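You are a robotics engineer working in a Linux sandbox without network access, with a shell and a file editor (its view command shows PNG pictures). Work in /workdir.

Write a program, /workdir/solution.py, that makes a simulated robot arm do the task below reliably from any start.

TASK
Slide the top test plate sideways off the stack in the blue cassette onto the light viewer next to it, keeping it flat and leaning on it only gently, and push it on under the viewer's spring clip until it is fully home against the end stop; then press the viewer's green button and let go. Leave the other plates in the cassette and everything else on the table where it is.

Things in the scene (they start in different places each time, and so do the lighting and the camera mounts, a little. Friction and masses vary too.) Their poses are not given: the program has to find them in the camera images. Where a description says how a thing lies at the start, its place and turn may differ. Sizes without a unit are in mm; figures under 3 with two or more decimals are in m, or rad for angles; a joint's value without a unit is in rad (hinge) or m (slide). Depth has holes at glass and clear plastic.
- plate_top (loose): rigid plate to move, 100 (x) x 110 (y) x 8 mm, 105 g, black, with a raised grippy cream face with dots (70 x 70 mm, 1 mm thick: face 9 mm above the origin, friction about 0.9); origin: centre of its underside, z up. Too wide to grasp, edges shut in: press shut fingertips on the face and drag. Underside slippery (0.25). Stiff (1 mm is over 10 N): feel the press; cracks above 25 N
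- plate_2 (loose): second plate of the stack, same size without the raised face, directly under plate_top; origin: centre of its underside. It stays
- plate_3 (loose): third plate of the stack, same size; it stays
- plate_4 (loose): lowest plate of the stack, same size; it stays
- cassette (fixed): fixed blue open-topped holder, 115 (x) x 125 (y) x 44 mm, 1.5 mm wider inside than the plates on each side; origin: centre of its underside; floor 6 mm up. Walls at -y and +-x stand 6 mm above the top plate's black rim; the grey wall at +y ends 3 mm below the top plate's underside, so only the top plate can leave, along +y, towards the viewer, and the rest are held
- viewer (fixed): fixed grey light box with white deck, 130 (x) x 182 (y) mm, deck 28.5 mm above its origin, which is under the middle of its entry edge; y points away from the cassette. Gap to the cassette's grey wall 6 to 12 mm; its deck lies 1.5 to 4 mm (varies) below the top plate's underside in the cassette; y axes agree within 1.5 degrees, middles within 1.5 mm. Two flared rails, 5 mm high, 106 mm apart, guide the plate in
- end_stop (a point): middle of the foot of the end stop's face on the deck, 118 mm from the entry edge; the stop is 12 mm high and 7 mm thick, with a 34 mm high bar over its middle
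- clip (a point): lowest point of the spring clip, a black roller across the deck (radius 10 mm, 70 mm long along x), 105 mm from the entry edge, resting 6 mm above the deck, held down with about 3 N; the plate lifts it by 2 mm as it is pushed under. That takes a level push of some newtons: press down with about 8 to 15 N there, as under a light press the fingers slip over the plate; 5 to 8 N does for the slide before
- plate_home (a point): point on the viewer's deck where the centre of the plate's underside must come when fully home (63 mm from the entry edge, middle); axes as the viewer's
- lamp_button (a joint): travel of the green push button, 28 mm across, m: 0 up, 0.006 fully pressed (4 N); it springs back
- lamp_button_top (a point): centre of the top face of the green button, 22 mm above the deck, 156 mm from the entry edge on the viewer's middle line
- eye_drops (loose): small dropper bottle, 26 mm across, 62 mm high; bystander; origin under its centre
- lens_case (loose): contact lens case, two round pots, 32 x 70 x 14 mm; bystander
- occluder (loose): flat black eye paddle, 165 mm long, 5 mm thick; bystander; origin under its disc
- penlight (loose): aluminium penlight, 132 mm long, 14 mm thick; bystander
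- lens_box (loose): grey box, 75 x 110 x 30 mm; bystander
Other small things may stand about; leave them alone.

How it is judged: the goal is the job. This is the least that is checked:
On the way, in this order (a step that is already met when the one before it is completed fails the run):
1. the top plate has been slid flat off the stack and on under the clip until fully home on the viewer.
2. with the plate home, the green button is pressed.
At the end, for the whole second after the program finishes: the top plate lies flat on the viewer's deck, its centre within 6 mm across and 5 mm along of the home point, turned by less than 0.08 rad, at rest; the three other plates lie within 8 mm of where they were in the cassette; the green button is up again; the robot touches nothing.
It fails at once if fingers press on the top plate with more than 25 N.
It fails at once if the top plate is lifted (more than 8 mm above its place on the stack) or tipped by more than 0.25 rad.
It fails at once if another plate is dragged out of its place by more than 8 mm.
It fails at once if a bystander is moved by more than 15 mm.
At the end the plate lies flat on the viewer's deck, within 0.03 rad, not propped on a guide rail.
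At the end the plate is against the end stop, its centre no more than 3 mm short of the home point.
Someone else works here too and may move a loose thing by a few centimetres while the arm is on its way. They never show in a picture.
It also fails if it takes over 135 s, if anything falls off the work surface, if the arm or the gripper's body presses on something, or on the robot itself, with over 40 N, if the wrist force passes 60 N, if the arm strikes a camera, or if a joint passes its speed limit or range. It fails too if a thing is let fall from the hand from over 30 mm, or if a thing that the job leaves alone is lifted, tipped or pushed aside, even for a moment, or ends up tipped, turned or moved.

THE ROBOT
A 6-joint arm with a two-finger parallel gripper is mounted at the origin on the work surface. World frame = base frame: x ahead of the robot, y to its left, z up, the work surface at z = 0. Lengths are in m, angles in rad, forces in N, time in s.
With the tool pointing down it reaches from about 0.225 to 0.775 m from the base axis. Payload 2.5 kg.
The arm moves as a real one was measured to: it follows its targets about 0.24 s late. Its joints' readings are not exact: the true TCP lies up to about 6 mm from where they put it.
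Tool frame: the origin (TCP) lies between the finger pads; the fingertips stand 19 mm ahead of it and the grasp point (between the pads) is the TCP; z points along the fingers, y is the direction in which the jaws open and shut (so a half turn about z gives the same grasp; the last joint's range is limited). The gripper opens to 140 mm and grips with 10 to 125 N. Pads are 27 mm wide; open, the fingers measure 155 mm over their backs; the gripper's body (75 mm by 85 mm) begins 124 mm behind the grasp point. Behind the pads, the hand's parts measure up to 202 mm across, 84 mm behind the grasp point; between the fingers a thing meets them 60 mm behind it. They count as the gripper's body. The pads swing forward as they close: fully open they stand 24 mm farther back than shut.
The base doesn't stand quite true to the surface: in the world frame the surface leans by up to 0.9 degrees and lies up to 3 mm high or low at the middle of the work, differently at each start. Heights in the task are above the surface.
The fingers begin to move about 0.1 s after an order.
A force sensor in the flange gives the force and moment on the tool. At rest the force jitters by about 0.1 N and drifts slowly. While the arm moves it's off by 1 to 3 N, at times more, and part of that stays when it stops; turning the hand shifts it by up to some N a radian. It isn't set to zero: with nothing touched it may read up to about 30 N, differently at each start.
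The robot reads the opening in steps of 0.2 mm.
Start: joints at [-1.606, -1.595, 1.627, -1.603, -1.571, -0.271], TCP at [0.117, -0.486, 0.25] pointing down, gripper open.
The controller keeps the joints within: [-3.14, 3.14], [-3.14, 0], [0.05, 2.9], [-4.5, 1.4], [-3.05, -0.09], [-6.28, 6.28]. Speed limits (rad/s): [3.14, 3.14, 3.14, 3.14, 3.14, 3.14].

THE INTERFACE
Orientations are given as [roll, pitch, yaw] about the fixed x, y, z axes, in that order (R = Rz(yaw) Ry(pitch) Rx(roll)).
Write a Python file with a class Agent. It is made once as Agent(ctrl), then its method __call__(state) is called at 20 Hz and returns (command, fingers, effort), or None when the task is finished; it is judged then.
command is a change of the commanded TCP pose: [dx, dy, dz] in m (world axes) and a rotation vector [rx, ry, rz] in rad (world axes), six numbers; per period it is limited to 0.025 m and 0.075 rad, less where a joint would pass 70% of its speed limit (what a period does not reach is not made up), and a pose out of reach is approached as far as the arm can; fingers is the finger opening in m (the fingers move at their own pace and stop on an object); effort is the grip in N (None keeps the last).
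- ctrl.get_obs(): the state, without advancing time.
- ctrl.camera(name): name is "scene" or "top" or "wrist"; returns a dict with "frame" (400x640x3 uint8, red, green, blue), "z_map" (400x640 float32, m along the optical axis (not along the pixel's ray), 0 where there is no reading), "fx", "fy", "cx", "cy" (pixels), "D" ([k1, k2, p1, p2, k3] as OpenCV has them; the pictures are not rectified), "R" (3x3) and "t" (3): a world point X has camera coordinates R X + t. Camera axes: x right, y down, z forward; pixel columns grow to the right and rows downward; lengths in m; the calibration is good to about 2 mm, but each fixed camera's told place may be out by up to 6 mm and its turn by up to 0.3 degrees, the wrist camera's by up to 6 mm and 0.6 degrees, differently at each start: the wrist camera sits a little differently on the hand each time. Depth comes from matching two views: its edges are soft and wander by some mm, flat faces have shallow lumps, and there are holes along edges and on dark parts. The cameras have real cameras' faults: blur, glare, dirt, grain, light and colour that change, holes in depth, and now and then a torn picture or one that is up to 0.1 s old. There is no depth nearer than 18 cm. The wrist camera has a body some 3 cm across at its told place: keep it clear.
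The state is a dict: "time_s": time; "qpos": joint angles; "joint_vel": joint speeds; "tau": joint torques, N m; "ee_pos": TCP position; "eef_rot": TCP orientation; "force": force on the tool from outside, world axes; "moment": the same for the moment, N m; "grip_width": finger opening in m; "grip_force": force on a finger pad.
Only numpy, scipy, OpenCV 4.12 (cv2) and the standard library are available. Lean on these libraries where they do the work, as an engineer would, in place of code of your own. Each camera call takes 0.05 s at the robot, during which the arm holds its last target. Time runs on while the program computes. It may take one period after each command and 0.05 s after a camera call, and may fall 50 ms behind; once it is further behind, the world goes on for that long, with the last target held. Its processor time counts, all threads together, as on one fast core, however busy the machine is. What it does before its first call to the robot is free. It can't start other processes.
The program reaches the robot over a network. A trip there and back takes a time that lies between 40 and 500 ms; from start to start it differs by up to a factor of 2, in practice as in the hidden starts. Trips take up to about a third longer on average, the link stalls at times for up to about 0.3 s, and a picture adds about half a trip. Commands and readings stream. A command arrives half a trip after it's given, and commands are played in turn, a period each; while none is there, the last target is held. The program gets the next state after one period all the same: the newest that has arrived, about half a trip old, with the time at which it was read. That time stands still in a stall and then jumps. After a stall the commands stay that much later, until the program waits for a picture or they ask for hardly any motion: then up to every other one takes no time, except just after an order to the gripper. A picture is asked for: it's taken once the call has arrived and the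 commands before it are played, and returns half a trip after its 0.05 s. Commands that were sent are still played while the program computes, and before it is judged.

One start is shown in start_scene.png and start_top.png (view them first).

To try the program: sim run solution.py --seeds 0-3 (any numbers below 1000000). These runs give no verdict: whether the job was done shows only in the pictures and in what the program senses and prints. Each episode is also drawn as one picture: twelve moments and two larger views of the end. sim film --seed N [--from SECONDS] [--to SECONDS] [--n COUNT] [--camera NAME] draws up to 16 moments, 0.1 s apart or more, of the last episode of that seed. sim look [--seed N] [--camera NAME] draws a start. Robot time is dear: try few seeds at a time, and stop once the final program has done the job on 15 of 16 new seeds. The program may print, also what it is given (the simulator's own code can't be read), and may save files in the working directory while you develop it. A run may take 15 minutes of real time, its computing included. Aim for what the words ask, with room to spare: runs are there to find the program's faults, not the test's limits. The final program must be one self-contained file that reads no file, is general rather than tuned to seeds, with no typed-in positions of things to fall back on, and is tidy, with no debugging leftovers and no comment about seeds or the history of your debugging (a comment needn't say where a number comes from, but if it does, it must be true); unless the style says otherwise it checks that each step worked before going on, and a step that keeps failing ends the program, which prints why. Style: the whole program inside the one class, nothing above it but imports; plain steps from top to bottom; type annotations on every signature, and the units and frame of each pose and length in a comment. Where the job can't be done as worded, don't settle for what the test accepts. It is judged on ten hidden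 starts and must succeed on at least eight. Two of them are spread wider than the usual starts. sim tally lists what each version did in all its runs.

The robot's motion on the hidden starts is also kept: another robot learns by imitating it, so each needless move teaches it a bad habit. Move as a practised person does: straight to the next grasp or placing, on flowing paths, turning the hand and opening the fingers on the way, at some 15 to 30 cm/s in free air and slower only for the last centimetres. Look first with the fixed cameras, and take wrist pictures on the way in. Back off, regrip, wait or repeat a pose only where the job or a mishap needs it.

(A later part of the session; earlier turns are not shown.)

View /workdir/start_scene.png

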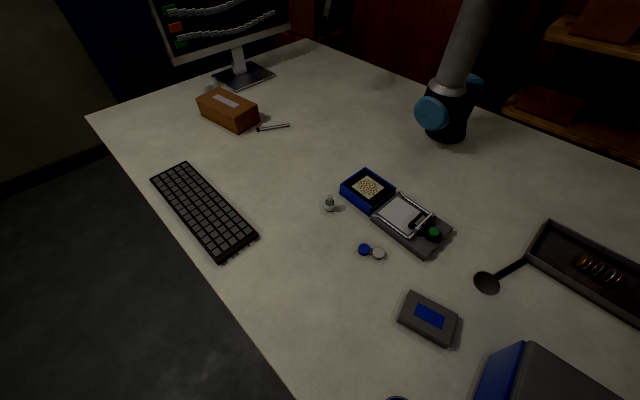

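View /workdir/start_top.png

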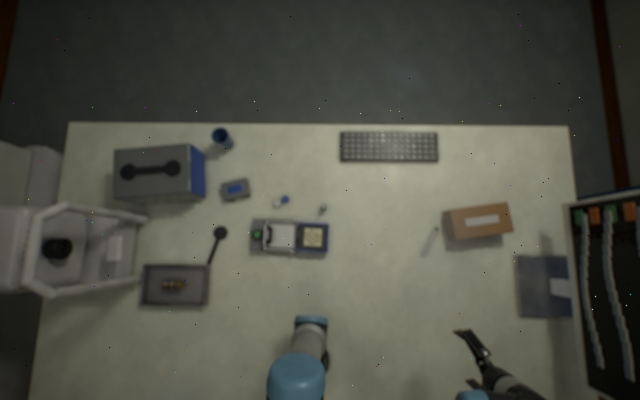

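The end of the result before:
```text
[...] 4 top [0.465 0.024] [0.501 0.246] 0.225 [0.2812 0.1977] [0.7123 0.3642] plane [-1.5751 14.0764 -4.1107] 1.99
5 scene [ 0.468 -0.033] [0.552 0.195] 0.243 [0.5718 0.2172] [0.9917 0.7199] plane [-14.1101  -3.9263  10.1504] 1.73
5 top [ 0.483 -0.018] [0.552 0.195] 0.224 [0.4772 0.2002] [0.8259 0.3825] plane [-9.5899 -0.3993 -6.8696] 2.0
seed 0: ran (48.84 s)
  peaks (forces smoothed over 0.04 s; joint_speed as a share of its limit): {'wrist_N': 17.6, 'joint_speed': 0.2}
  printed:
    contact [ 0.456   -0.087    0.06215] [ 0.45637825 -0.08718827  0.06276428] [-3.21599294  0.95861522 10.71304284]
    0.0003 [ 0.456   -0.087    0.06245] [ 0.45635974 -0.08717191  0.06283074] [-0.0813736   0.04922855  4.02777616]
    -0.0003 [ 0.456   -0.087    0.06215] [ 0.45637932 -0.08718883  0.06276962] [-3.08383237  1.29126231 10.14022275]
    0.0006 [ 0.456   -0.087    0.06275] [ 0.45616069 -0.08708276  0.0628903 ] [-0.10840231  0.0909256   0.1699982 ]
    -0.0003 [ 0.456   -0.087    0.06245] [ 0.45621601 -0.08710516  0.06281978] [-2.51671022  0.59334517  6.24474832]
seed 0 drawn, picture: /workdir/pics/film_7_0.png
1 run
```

```bash
cd /workdir; python3 -c "import matplotlib; print(matplotlib.__version__)"; cat > dev/p1.py <<'E'
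import pickle,cv2,numpy as np
np.set_printoptions(precision=2,suppress=True,linewidth=150)
log,pics=pickle.load(open('dev/e1_0.pkl','rb'))
im=[np.hstack([c['frame'][...,::-1],cv2.applyColorMap(np.clip((c['z_map']-0.18)*1200,0,255).astype('u1'),cv2.COLORMAP_TURBO)]) for c,_,_ in pics]
cv2.imwrite('dev/w.png',np.vstack([np.hstack(im[i:i+2]) for i in (0,2,4)]))
for i,(s,p) in enumerate(log):
    if (i<75 and i%3==0) or 290<i<420 or (i>420 and i%6==0): print(i,round(s['time_s'],3),p*1000,s['ee_pos']*1000,s['force'],round(s['grip_width'],4))
E
python3 dev/p1.py
```

View /workdir/dev/w.png

View /workdir/pics/film_7_0.png

```text
0 0.0 [ 117.1  -485.84  250.13] [ 116.82 -486.17  250.2 ] [ 2.95  4.81 -8.01] 0.14
3 0.583 [ 121.14 -481.09  249.18] [ 116.82 -486.17  250.2 ] [ 2.87  4.95 -8.26] 0.14
6 0.725 [ 129.59 -471.14  247.18] [ 116.82 -486.17  250.2 ] [ 3.04  4.66 -8.08] 0.14
9 0.892 [ 141.94 -456.6   244.26] [ 116.82 -486.16  250.2 ] [ 3.16  4.63 -7.81] 0.14
12 1.042 [ 157.69 -438.07  240.54] [ 117.36 -485.52  250.05] [ 2.66  4.82 -7.85] 0.1115
15 1.175 [ 176.31 -416.15  236.13] [ 119.6  -482.9   249.52] [ 2.39  3.98 -8.37] 0.0781
18 1.333 [ 197.31 -391.44  231.17] [ 125.66 -475.85  248.1 ] [ 1.1   4.63 -8.26] 0.0385
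21 1.483 [ 220.18 -364.53  225.76] [ 135.55 -464.4   245.84] [ 1.35  4.52 -8.18] 0.0017
24 1.625 [ 244.4  -336.02  220.03] [ 148.31 -449.64  242.91] [ 1.48  5.57 -7.35] 0.0
27 1.783 [ 269.47 -306.51  214.1 ] [ 166.01 -429.17  238.84] [-1.09  5.19 -7.9 ] 0.0
30 1.933 [ 294.88 -276.61  208.1 ] [ 185.57 -406.53  234.31] [ 0.87  5.11 -7.47] 0.0
33 2.092 [ 320.13 -246.9   202.13] [ 208.57 -379.86  228.93] [-0.58  5.09 -8.96] 0.0
36 2.242 [ 344.69 -218.    196.32] [ 232.03 -352.59  223.4 ] [-0.84  4.19 -7.72] 0.0
39 2.375 [ 368.06 -190.49  190.79] [ 253.83 -327.21  218.24] [-3.32  4.57 -8.13] 0.0
42 2.542 [ 389.74 -164.98  185.67] [ 281.7  -294.64  211.62] [-4.19  4.37 -8.38] 0.0
45 2.683 [ 409.22 -142.06  181.06] [ 305.46 -266.76  205.97] [-3.81  3.59 -9.33] 0.0
48 2.833 [ 425.98 -122.33  177.1 ] [ 330.2  -237.66  200.1 ] [-3.66  4.82 -8.69] 0.0
51 2.992 [ 439.52 -106.4   173.9 ] [ 355.28 -207.95  194.14] [-5.11  2.64 -8.43] 0.0
54 3.142 [449.33 -94.85 171.58] [ 377.59 -181.45  188.85] [-5.76  2.63 -8.12] 0.0
57 3.283 [454.89 -88.3  170.26] [ 396.92 -158.39  184.27] [-5.7   2.9  -8.65] 0.0
60 3.425 [456. -87. 170.] [ 414.11 -137.79  180.16] [-6.64  2.19 -8.09] 0.0
63 3.592 [456. -87. 170.] [ 431.04 -117.4   176.09] [-6.6   3.16 -8.77] 0.0
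66 3.733 [456. -87. 170.] [ 442.15 -103.96  173.4 ] [-6.7   2.64 -8.96] 0.0
69 3.892 [456. -87. 170.] [450.44 -93.84 171.36] [-6.66  2.25 -8.7 ] 0.0
72 4.667 [456.   -87.   166.35] [455.99 -87.02 170.  ] [-7.42  1.2  -9.05] 0.0
291 16.933 [456.  -87.   62.4] [456.   -87.    63.08] [-6.95  1.96 -8.12] 0.0
292 16.983 [456.   -87.    62.35] [456.   -87.    63.03] [-6.8   2.14 -7.89] 0.0
293 17.025 [456.  -87.   62.3] [456.   -87.    62.99] [-7.37  1.8  -8.11] 0.0
294 17.083 [456.   -87.    62.25] [456.   -87.    62.94] [-7.06  2.11 -7.44] 0.0
295 17.125 [456.  -87.   62.2] [456.01 -87.01  62.91] [-7.62  2.09 -6.51] 0.0
296 17.175 [456.   -87.    62.15] [456.02 -87.01  62.89] [-7.87  2.5  -5.87] 0.0
297 17.217 [456.   -87.    62.15] [456.04 -87.02  62.88] [-7.95  2.41 -5.48] 0.0
298 17.267 [456.   -87.    62.15] [456.06 -87.03  62.87] [-8.12  2.49 -4.99] 0.0
299 17.325 [456.   -87.    62.15] [456.1  -87.04  62.85] [-8.39  2.32 -4.4 ] 0.0
300 17.383 [456.   -87.    62.15] [456.13 -87.06  62.85] [-8.12  2.14 -3.04] 0.0
301 17.433 [456.   -87.    62.15] [456.15 -87.07  62.84] [-8.61  2.1  -2.58] 0.0
302 17.458 [456.   -87.    62.15] [456.16 -87.08  62.83] [-8.92  2.28 -2.2 ] 0.0
303 17.525 [456.   -87.    62.15] [456.2  -87.1   62.82] [-9.34  2.19 -1.2 ] 0.0
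304 17.583 [456.   -87.    62.15] [456.23 -87.11  62.81] [-9.56  2.15 -0.64] 0.0
305 17.617 [456.   -87.    62.15] [456.25 -87.12  62.8 ] [-9.53  2.08 -0.53] 0.0
306 17.675 [456.   -87.    62.15] [456.28 -87.14  62.79] [-9.86  2.06  0.3 ] 0.0
307 17.733 [456.   -87.    62.15] [456.31 -87.15  62.78] [-10.03   2.61   0.94] 0.0
308 17.783 [456.   -87.    62.15] [456.33 -87.16  62.78] [-10.16   2.54   1.78] 0.0
309 17.825 [456.   -87.    62.15] [456.35 -87.17  62.77] [-9.99  2.56  2.02] 0.0
310 17.867 [456.   -87.    62.15] [456.36 -87.17  62.77] [-10.3    2.46   2.29] 0.0
311 17.925 [456.   -87.    62.15] [456.36 -87.18  62.77] [-10.35   2.89   2.24] 0.0
312 17.967 [456.   -87.    62.15] [456.37 -87.18  62.77] [-10.42   2.51   2.37] 0.0
313 18.025 [456.   -87.    62.15] [456.37 -87.19  62.77] [-9.92  2.83  2.97] 0.0
314 18.067 [456.   -87.    62.15] [456.38 -87.18  62.77] [-10.31   3.11   2.93] 0.0
315 18.133 [456.   -87.    62.15] [456.38 -87.19  62.77] [-10.25   2.91   3.04] 0.0
316 18.175 [456.   -87.    62.15] [456.37 -87.19  62.76] [-9.9   2.96  2.58] 0.0
317 18.225 [456.   -87.    62.15] [456.37 -87.19  62.76] [-10.24   2.52   2.81] 0.0
318 18.283 [456.   -87.    62.15] [456.37 -87.19  62.76] [-9.98  2.92  2.48] 0.0
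319 18.317 [456.   -87.    62.15] [456.37 -87.19  62.76] [-10.19   2.47   2.8 ] 0.0
320 18.383 [456.   -87.    62.15] [456.38 -87.19  62.76] [-10.     3.4    2.73] 0.0
321 18.433 [456.   -87.    62.15] [456.38 -87.19  62.76] [-10.42   2.78   2.82] 0.0
322 18.475 [456.   -87.    62.15] [456.38 -87.19  62.77] [-10.16   2.75   2.85] 0.0
323 18.533 [456.   -87.    62.15] [456.38 -87.19  62.76] [-10.18   2.81   2.85] 0.0
324 18.575 [456.   -87.    62.15] [456.38 -87.19  62.76] [-10.32   2.76   3.13] 0.0
325 18.608 [456.   -87.    62.15] [456.38 -87.19  62.76] [-10.57   2.43   2.96] 0.0
326 18.675 [456.   -87.    62.15] [456.38 -87.19  62.76] [-10.15   2.83   2.92] 0.0
327 18.717 [456.   -87.    62.45] [456.38 -87.19  62.76] [-10.34   2.83   2.95] 0.0
328 19.417 [456.   -87.    62.45] [456.38 -87.19  62.76] [-10.21   2.59   3.14] 0.0
329 19.458 [456.   -87.    62.45] [456.38 -87.19  62.76] [-10.35   2.84   2.98] 0.0
330 19.5 [456.   -87.    62.45] [456.38 -87.19  62.76] [-10.42   2.76   2.81] 0.0
331 19.558 [456.   -87.    62.45] [456.38 -87.19  62.76] [-10.03   2.76   3.05] 0.0
332 19.608 [456.   -87.    62.45] [456.38 -87.19  62.76] [-10.18   2.9    2.56] 0.0
333 19.667 [456.   -87.    62.45] [456.38 -87.19  62.77] [-10.53   3.05   2.67] 0.0
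334 19.708 [456.   -87.    62.45] [456.38 -87.19  62.77] [-10.4    2.94   3.08] 0.0
335 19.767 [456.   -87.    62.45] [456.38 -87.19  62.76] [-9.99  2.87  2.74] 0.0
336 19.808 [456.   -87.    62.45] [456.38 -87.19  62.77] [-9.67  2.89  2.45] 0.0
337 19.867 [456.   -87.    62.45] [456.37 -87.18  62.78] [-9.37  2.06  0.89] 0.0
338 19.9 [456.   -87.    62.45] [456.37 -87.17  62.79] [-9.29  2.45 -0.28] 0.0
339 19.967 [456.   -87.    62.45] [456.37 -87.17  62.8 ] [-8.04  1.89 -1.31] 0.0
340 20.017 [456.   -87.    62.45] [456.37 -87.17  62.81] [-7.98  2.14 -2.35] 0.0
341 20.067 [456.   -87.    62.45] [456.36 -87.18  62.82] [-7.52  1.82 -2.82] 0.0
342 20.117 [456.   -87.    62.45] [456.36 -87.17  62.82] [-7.97  2.02 -2.8 ] 0.0
343 20.167 [456.   -87.    62.45] [456.35 -87.17  62.82] [-7.6   1.94 -3.1 ] 0.0
344 20.208 [456.   -87.    62.45] [456.35 -87.17  62.82] [-7.37  2.06 -3.57] 0.0
345 20.242 [456.   -87.    62.45] [456.36 -87.17  62.82] [-7.4   1.93 -3.18] 0.0
346 20.308 [456.   -87.    62.45] [456.36 -87.17  62.83] [-7.56  2.16 -3.56] 0.0
347 20.367 [456.   -87.    62.45] [456.35 -87.17  62.83] [-7.41  1.66 -3.31] 0.0
348 20.4 [456.   -87.    62.45] [456.36 -87.17  62.83] [-7.58  1.68 -3.75] 0.0
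349 20.467 [456.   -87.    62.45] [456.35 -87.17  62.83] [-7.32  1.5  -3.73] 0.0
350 20.508 [456.   -87.    62.45] [456.35 -87.17  62.83] [-7.07  1.9  -3.84] 0.0
351 20.567 [456.   -87.    62.45] [456.36 -87.18  62.83] [-7.3   1.73 -3.81] 0.0
352 20.617 [456.   -87.    62.45] [456.36 -87.17  62.83] [-7.19  1.85 -3.89] 0.0
353 20.65 [456.   -87.    62.45] [456.35 -87.17  62.83] [-7.19  1.93 -3.61] 0.0
354 20.717 [456.   -87.    62.45] [456.35 -87.17  62.83] [-7.25  1.77 -3.53] 0.0
355 20.758 [456.   -87.    62.45] [456.35 -87.17  62.83] [-6.72  1.68 -3.7 ] 0.0
356 20.808 [456.   -87.    62.45] [456.36 -87.17  62.83] [-7.46  1.78 -3.91] 0.0
357 20.867 [456.   -87.    62.45] [456.35 -87.17  62.82] [-7.38  1.96 -3.91] 0.0
358 20.908 [456.   -87.    62.15] [456.36 -87.17  62.83] [-7.2   1.93 -3.74] 0.0
359 20.967 [456.   -87.    62.15] [456.36 -87.18  62.83] [-7.21  1.72 -3.88] 0.0
360 20.992 [456.   -87.    62.15] [456.36 -87.17  62.83] [-7.21  1.84 -3.78] 0.0
361 21.058 [456.   -87.    62.15] [456.36 -87.17  62.83] [-7.22  1.61 -3.6 ] 0.0
362 21.108 [456.   -87.    62.15] [456.35 -87.17  62.83] [-7.28  1.47 -3.47] 0.0
363 21.15 [456.   -87.    62.15] [456.36 -87.18  62.83] [-7.07  1.98 -3.9 ] 0.0
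364 21.208 [456.   -87.    62.15] [456.36 -87.17  62.83] [-7.43  1.73 -3.94] 0.0
365 21.267 [456.   -87.    62.15] [456.35 -87.17  62.83] [-7.21  1.98 -3.68] 0.0
366 21.308 [456.   -87.    62.15] [456.35 -87.17  62.83] [-7.45  1.65 -4.07] 0.0
367 21.342 [456.   -87.    62.15] [456.35 -87.17  62.82] [-7.19  1.6  -3.72] 0.0
368 21.417 [456.   -87.    62.15] [456.36 -87.18  62.81] [-7.75  2.14 -2.74] 0.0
369 21.45 [456.   -87.    62.15] [456.36 -87.17  62.8 ] [-7.75  2.18 -1.55] 0.0
370 21.5 [456.   -87.    62.15] [456.37 -87.18  62.79] [-8.79  2.56 -0.45] 0.0
371 21.567 [456.   -87.    62.15] [456.37 -87.18  62.78] [-8.85  3.04  0.76] 0.0
372 21.592 [456.   -87.    62.15] [456.38 -87.19  62.78] [-9.23  2.51  0.96] 0.0
373 21.667 [456.   -87.    62.15] [456.38 -87.18  62.77] [-9.48  3.03  1.69] 0.0
374 21.717 [456.   -87.    62.15] [456.37 -87.19  62.77] [-9.32  3.08  2.12] 0.0
375 21.767 [456.   -87.    62.15] [456.37 -87.18  62.77] [-9.55  3.4   2.37] 0.0
376 21.792 [456.   -87.    62.15] [456.38 -87.18  62.77] [-9.77  3.29  2.26] 0.0
377 21.858 [456.   -87.    62.15] [456.37 -87.19  62.77] [-9.95  2.79  2.42] 0.0
378 21.917 [456.   -87.    62.15] [456.38 -87.19  62.77] [-10.12   3.15   2.84] 0.0
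379 21.958 [456.   -87.    62.15] [456.38 -87.19  62.77] [-9.65  3.43  2.55] 0.0
380 22.008 [456.   -87.    62.15] [456.37 -87.19  62.76] [-9.99  3.24  2.75] 0.0
381 22.067 [456.   -87.    62.15] [456.37 -87.19  62.76] [-9.65  3.15  2.97] 0.0
382 22.117 [456.   -87.    62.15] [456.38 -87.19  62.77] [-9.86  3.02  2.74] 0.0
383 22.158 [456.   -87.    62.15] [456.37 -87.19  62.76] [-10.17   3.33   2.73] 0.0
384 22.217 [456.   -87.    62.15] [456.38 -87.19  62.77] [-9.94  3.1   2.85] 0.0
385 22.258 [456.   -87.    62.15] [456.38 -87.19  62.76] [-9.87  3.27  2.56] 0.0
386 22.317 [456.   -87.    62.15] [456.37 -87.19  62.76] [-10.14   3.35   2.86] 0.0
387 22.367 [456.   -87.    62.15] [456.38 -87.19  62.76] [-9.94  3.67  3.03] 0.0
388 22.417 [456.   -87.    62.15] [456.38 -87.19  62.76] [-10.04   3.18   2.89] 0.0
389 22.467 [456.   -87.    62.75] [456.38 -87.19  62.77] [-10.21   3.17   2.37] 0.0
390 22.517 [456.   -87.    62.75] [456.38 -87.19  62.77] [-10.18   3.58   2.87] 0.0
391 22.567 [456.   -87.    62.75] [456.38 -87.19  62.77] [-9.84  2.99  2.8 ] 0.0
392 22.608 [456.   -87.    62.75] [456.37 -87.19  62.76] [-10.34   3.39   2.71] 0.0
393 22.667 [456.   -87.    62.75] [456.38 -87.19  62.76] [-10.43   2.91   2.76] 0.0
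394 22.708 [456.   -87.    62.75] [456.38 -87.19  62.76] [-9.6   3.43  2.73] 0.0
395 22.742 [456.   -87.    62.75] [456.38 -87.19  62.76] [-9.95  3.03  2.87] 0.0
396 22.817 [456.   -87.    62.75] [456.38 -87.19  62.76] [-9.73  3.64  2.24] 0.0
397 22.867 [456.   -87.    62.75] [456.38 -87.19  62.77] [-9.46  3.52  2.78] 0.0
398 22.908 [456.   -87.    62.75] [456.38 -87.19  62.77] [-10.22   3.56   2.53] 0.0
399 22.95 [456.   -87.    62.75] [456.38 -87.19  62.78] [-9.52  3.15  1.59] 0.0
400 23.017 [456.   -87.    62.75] [456.37 -87.17  62.81] [-7.78  2.14 -2.25] 0.0
401 23.042 [456.   -87.    62.75] [456.36 -87.17  62.83] [-6.95  1.99 -3.78] 0.0
402 23.1 [456.   -87.    62.75] [456.35 -87.16  62.86] [-6.38  1.65 -5.81] 0.0
403 23.15 [456.   -87.    62.75] [456.31 -87.14  62.86] [-6.41  1.64 -6.55] 0.0
404 23.208 [456.   -87.    62.75] [456.26 -87.13  62.87] [-6.77  1.82 -6.74] 0.0
405 23.258 [456.   -87.    62.75] [456.23 -87.12  62.88] [-6.87  1.73 -6.83] 0.0
406 23.308 [456.   -87.    62.75] [456.2  -87.11  62.88] [-6.92  2.14 -7.08] 0.0
407 23.367 [456.   -87.    62.75] [456.19 -87.1   62.88] [-6.77  1.9  -6.75] 0.0
408 23.408 [456.   -87.    62.75] [456.18 -87.09  62.89] [-7.19  1.87 -7.1 ] 0.0
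409 23.467 [456.   -87.    62.75] [456.17 -87.09  62.89] [-7.03  1.69 -7.32] 0.0
410 23.517 [456.   -87.    62.75] [456.17 -87.09  62.88] [-7.2   2.18 -7.22] 0.0
411 23.567 [456.   -87.    62.75] [456.17 -87.09  62.89] [-6.75  1.78 -7.34] 0.0
412 23.608 [456.   -87.    62.75] [456.17 -87.09  62.89] [-6.99  1.92 -7.34] 0.0
413 23.667 [456.   -87.    62.75] [456.16 -87.08  62.89] [-7.09  1.68 -7.59] 0.0
414 23.717 [456.   -87.    62.75] [456.16 -87.09  62.89] [-7.1   2.04 -7.34] 0.0
415 23.767 [456.   -87.    62.75] [456.16 -87.09  62.89] [-6.98  1.65 -7.42] 0.0
416 23.792 [456.   -87.    62.75] [456.16 -87.09  62.89] [-7.22  1.75 -7.3 ] 0.0
417 23.867 [456.   -87.    62.75] [456.16 -87.09  62.89] [-7.24  2.04 -7.39] 0.0
418 23.917 [456.   -87.    62.75] [456.16 -87.09  62.89] [-7.02  1.61 -7.3 ] 0.0
419 23.95 [456.   -87.    62.75] [456.16 -87.09  62.88] [-6.75  1.77 -7.39] 0.0
426 24.308 [456.   -87.    62.45] [456.16 -87.08  62.89] [-7.18  1.61 -7.57] 0.0
432 24.608 [456.   -87.    62.45] [456.17 -87.09  62.85] [-7.86  2.68 -4.01] 0.0
438 24.917 [456.   -87.    62.45] [456.21 -87.11  62.82] [-9.51  2.91 -1.74] 0.0
444 25.217 [456.   -87.    62.45] [456.22 -87.11  62.82] [-9.42  2.79 -1.34] 0.0
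450 25.517 [456.   -87.    62.45] [456.21 -87.11  62.82] [-9.46  3.25 -1.68] 0.0
456 25.817 [456.82 -84.75  62.42] [456.22 -87.11  62.83] [-9.78  2.91 -1.46] 0.0
462 26.117 [457.65 -82.49  62.4 ] [456.23 -87.06  62.82] [-9.93  1.91 -1.44] 0.0
468 26.392 [458.47 -80.24  62.35] [456.84 -85.86  62.83] [-8.38  0.04 -2.99] 0.0
474 26.717 [459.29 -77.98  62.3 ] [457.74 -83.54  62.84] [-8.2  -0.26 -2.93] 0.0
480 26.917 [460.11 -75.73  62.26] [458.31 -82.07  62.85] [-8.18 -0.63 -2.4 ] 0.0
486 27.308 [460.94 -73.47  62.23] [459.41 -79.25  62.85] [-7.47 -0.42 -2.01] 0.0
492 27.608 [461.76 -71.22  62.21] [459.94 -77.89  62.86] [-8.25 -0.11 -0.52] 0.0
498 27.908 [462.58 -68.96  62.2 ] [460.75 -75.84  62.88] [-8.34 -0.58  0.02] 0.0
504 28.217 [463.4  -66.71  62.2 ] [461.62 -73.57  62.89] [-8.93 -0.38  0.26] 0.0
510 28.417 [464.23 -64.45  62.21] [462.18 -72.08  62.9 ] [-8.41 -0.42  1.31] 0.0
516 28.808 [465.05 -62.2   62.23] [463.28 -69.16  62.92] [-8.08  0.26  1.29] 0.0
522 29.117 [465.87 -59.94  62.25] [464.05 -67.11  62.94] [-8.02 -1.33  1.51] 0.0
528 29.408 [466.69 -57.69  62.26] [464.82 -65.03  62.95] [-8.23 -1.38  1.39] 0.0
534 29.692 [467.52 -55.44  62.27] [465.59 -62.91  62.97] [-7.63 -1.06  0.61] 0.0
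540 30.008 [468.34 -53.18  62.29] [466.46 -60.52  62.99] [-7.92 -0.56  1.56] 0.0
546 30.15 [469.16 -50.93  62.32] [466.86 -59.46  63.  ] [-8.19 -0.94  2.07] 0.0
552 30.608 [469.98 -48.67  62.33] [468.12 -56.02  63.03] [-7.55 -1.1   1.81] 0.0
558 30.917 [470.81 -46.42  62.36] [468.98 -53.7   63.06] [-8.45 -1.37  2.41] 0.0
564 31.208 [471.63 -44.16  62.39] [469.77 -51.5   63.07] [-8.13 -1.07  1.6 ] 0.0
570 31.5 [472.45 -41.91  62.41] [470.57 -49.31  63.1 ] [-8.23 -0.96  1.65] 0.0
576 31.808 [473.28 -39.65  62.43] [471.42 -46.98  63.12] [-8.47 -0.82  2.37] 0.0
582 32.108 [474.1  -37.4   62.45] [472.24 -44.72  63.14] [-7.92 -0.81  1.54] 0.0
588 32.417 [474.92 -35.14  62.47] [473.08 -42.4   63.16] [-8.21 -0.27  1.45] 0.0
594 32.717 [475.74 -32.89  62.49] [473.91 -40.14  63.18] [-8.36 -0.96  2.04] 0.0
600 33.008 [476.57 -30.63  62.52] [474.71 -37.94  63.2 ] [-9.07 -0.89  2.13] 0.0
606 33.317 [477.39 -28.38  62.55] [475.55 -35.62  63.22] [-7.53 -1.02  2.01] 0.0
612 33.608 [478.21 -26.13  62.57] [476.36 -33.43  63.24] [-7.88 -0.88  1.3 ] 0.0
618 33.892 [479.03 -23.87  62.58] [477.13 -31.28  63.26] [-8.34 -1.51  2.25] 0.0
624 34.2 [479.86 -21.62  62.6 ] [477.96 -28.96  63.27] [-8.03 -0.7   0.93] 0.0
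630 34.517 [480.68 -19.36  62.62] [478.83 -26.57  63.29] [-7.7  -0.98  1.9 ] 0.0
636 34.808 [481.5  -17.11  62.64] [479.63 -24.36  63.3 ] [-7.49 -0.69  1.63] 0.0
642 35.117 [482.32 -14.85  62.65] [480.46 -22.    63.3 ] [-7.16 -0.43  0.08] 0.0
648 35.408 [483.15 -12.6   62.64] [481.22 -19.77  63.26] [-8.08 -0.75 -0.2 ] 0.0
654 35.708 [483.97 -10.34  62.63] [482.   -17.49  63.23] [-8.15 -0.29 -0.89] 0.0
660 36.008 [484.79  -8.09  62.62] [482.78 -15.2   63.19] [-8.19 -0.01  0.04] 0.0
666 36.308 [485.61  -5.83  62.6 ] [483.57 -12.93  63.15] [-7.73  0.28 -1.81] 0.0
672 36.617 [486.44  -3.58  62.57] [484.4  -10.59  63.12] [-8.5   0.66 -1.64] 0.0
678 36.908 [487.26  -1.32  62.53] [485.18  -8.39  63.08] [-6.79  0.23 -2.29] 0.0
684 37.208 [488.08   0.93  62.5 ] [486.    -6.12  63.05] [-7.38 -0.77 -2.19] 0.0
690 37.517 [488.91   3.18  62.46] [486.84  -3.81  63.02] [-7.58 -0.56 -2.12] 0.0
696 37.817 [489.73   5.44  62.43] [487.67  -1.56  62.99] [-7.99  0.02 -2.08] 0.0
702 38.1 [490.55   7.69  62.37] [488.45   0.58  62.96] [-7.84 -0.11 -1.67] 0.0
708 38.417 [491.37   9.95  62.28] [489.33   2.95  62.93] [-7.29 -0.36 -1.68] 0.0
714 38.708 [492.2   12.2   62.18] [490.13   5.13  62.91] [-7.58  0.62 -2.07] 0.0
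720 39.017 [493.02  14.46  62.09] [491.01   7.44  62.88] [-7.89  0.37 -1.25] 0.0
726 39.317 [493.84  16.71  62.01] [491.88   9.66  62.84] [-8.25 -0.25 -0.7 ] 0.0
732 39.608 [494.66  18.97  61.95] [492.73  11.81  62.81] [-7.8   0.62  0.67] 0.0
738 39.917 [495.49  21.22  61.9 ] [493.62  14.1   62.78] [-7.83  0.06  1.19] 0.0
744 40.208 [496.31  23.48  61.85] [494.43  16.26  62.75] [-8.36 -0.7   1.55] 0.0
750 40.517 [497.13  25.73  61.74] [494.71  19.05  61.99] [-7.46  1.99 -7.74] 0.0
756 40.817 [497.95  27.99  61.55] [495.52  21.32  61.9 ] [-7.16  2.63 -8.2 ] 0.0
762 41.108 [498.78  30.24  61.37] [496.32  23.51  61.85] [-7.27  1.79 -8.22] 0.0
768 41.417 [499.6   32.49  61.18] [497.17  25.83  61.72] [-6.79  1.87 -8.49] 0.0
774 41.717 [500.42  34.75  60.99] [498.    28.05  61.56] [-7.39  2.1  -8.31] -0.0
780 42.017 [501.24  37.    60.82] [498.93  30.21  61.52] [-7.31  0.93 -6.69] -0.0
786 42.317 [502.07  39.26  60.69] [499.88  32.36  61.5 ] [-8.18 -0.61 -3.7 ] 0.0
792 42.6 [502.89  41.51  60.6 ] [500.77  34.39  61.48] [-9.01 -1.09 -0.43] 0.0
798 42.908 [503.71  43.77  60.55] [501.64  36.22  61.47] [-10.2   -3.65   1.87] 0.0
804 43.217 [504.54  46.02  60.54] [502.54  38.44  61.46] [-11.29  -4.05   4.62] 0.0
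810 43.517 [505.36  48.28  60.55] [503.4   40.75  61.47] [-12.12  -3.14   5.88] 0.0
816 43.817 [505.63  49.03  60.56] [504.25  43.02  61.48] [-11.88  -3.17   7.04] 0.0
822 44.117 [505.63  49.03  60.56] [505.08  45.27  61.5 ] [-12.22  -4.46   7.52] 0.0
828 45.05 [505.63  49.03  61.96] [506.15  48.17  61.53] [-12.56  -3.77   7.22] 0.0
834 45.35 [505.63  49.03  78.16] [506.15  48.17  61.53] [-12.87  -4.01   7.43] 0.0
840 45.65 [505.63  49.03  99.76] [505.69  48.92  62.07] [-7.68  1.96 -9.35] -0.0
846 45.933 [505.63  49.03 110.56] [505.64  49.02  72.86] [-7.09  2.76 -9.4 ] -0.0
852 46.258 [505.63  49.03 110.56] [505.76  49.01  94.19] [-7.13  2.08 -8.64] -0.0
858 46.55 [505.63  49.03 110.56] [505.75  49.01 107.63] [-6.58  1.63 -8.05] -0.0
Traceback (most recent call last):
  File "<string>", line 1, in <module>
    import matplotlib; print(matplotlib.__version__)
    ^^^^^^^^^^^^^^^^^
ModuleNotFoundError: No module named 'matplotlib'
```

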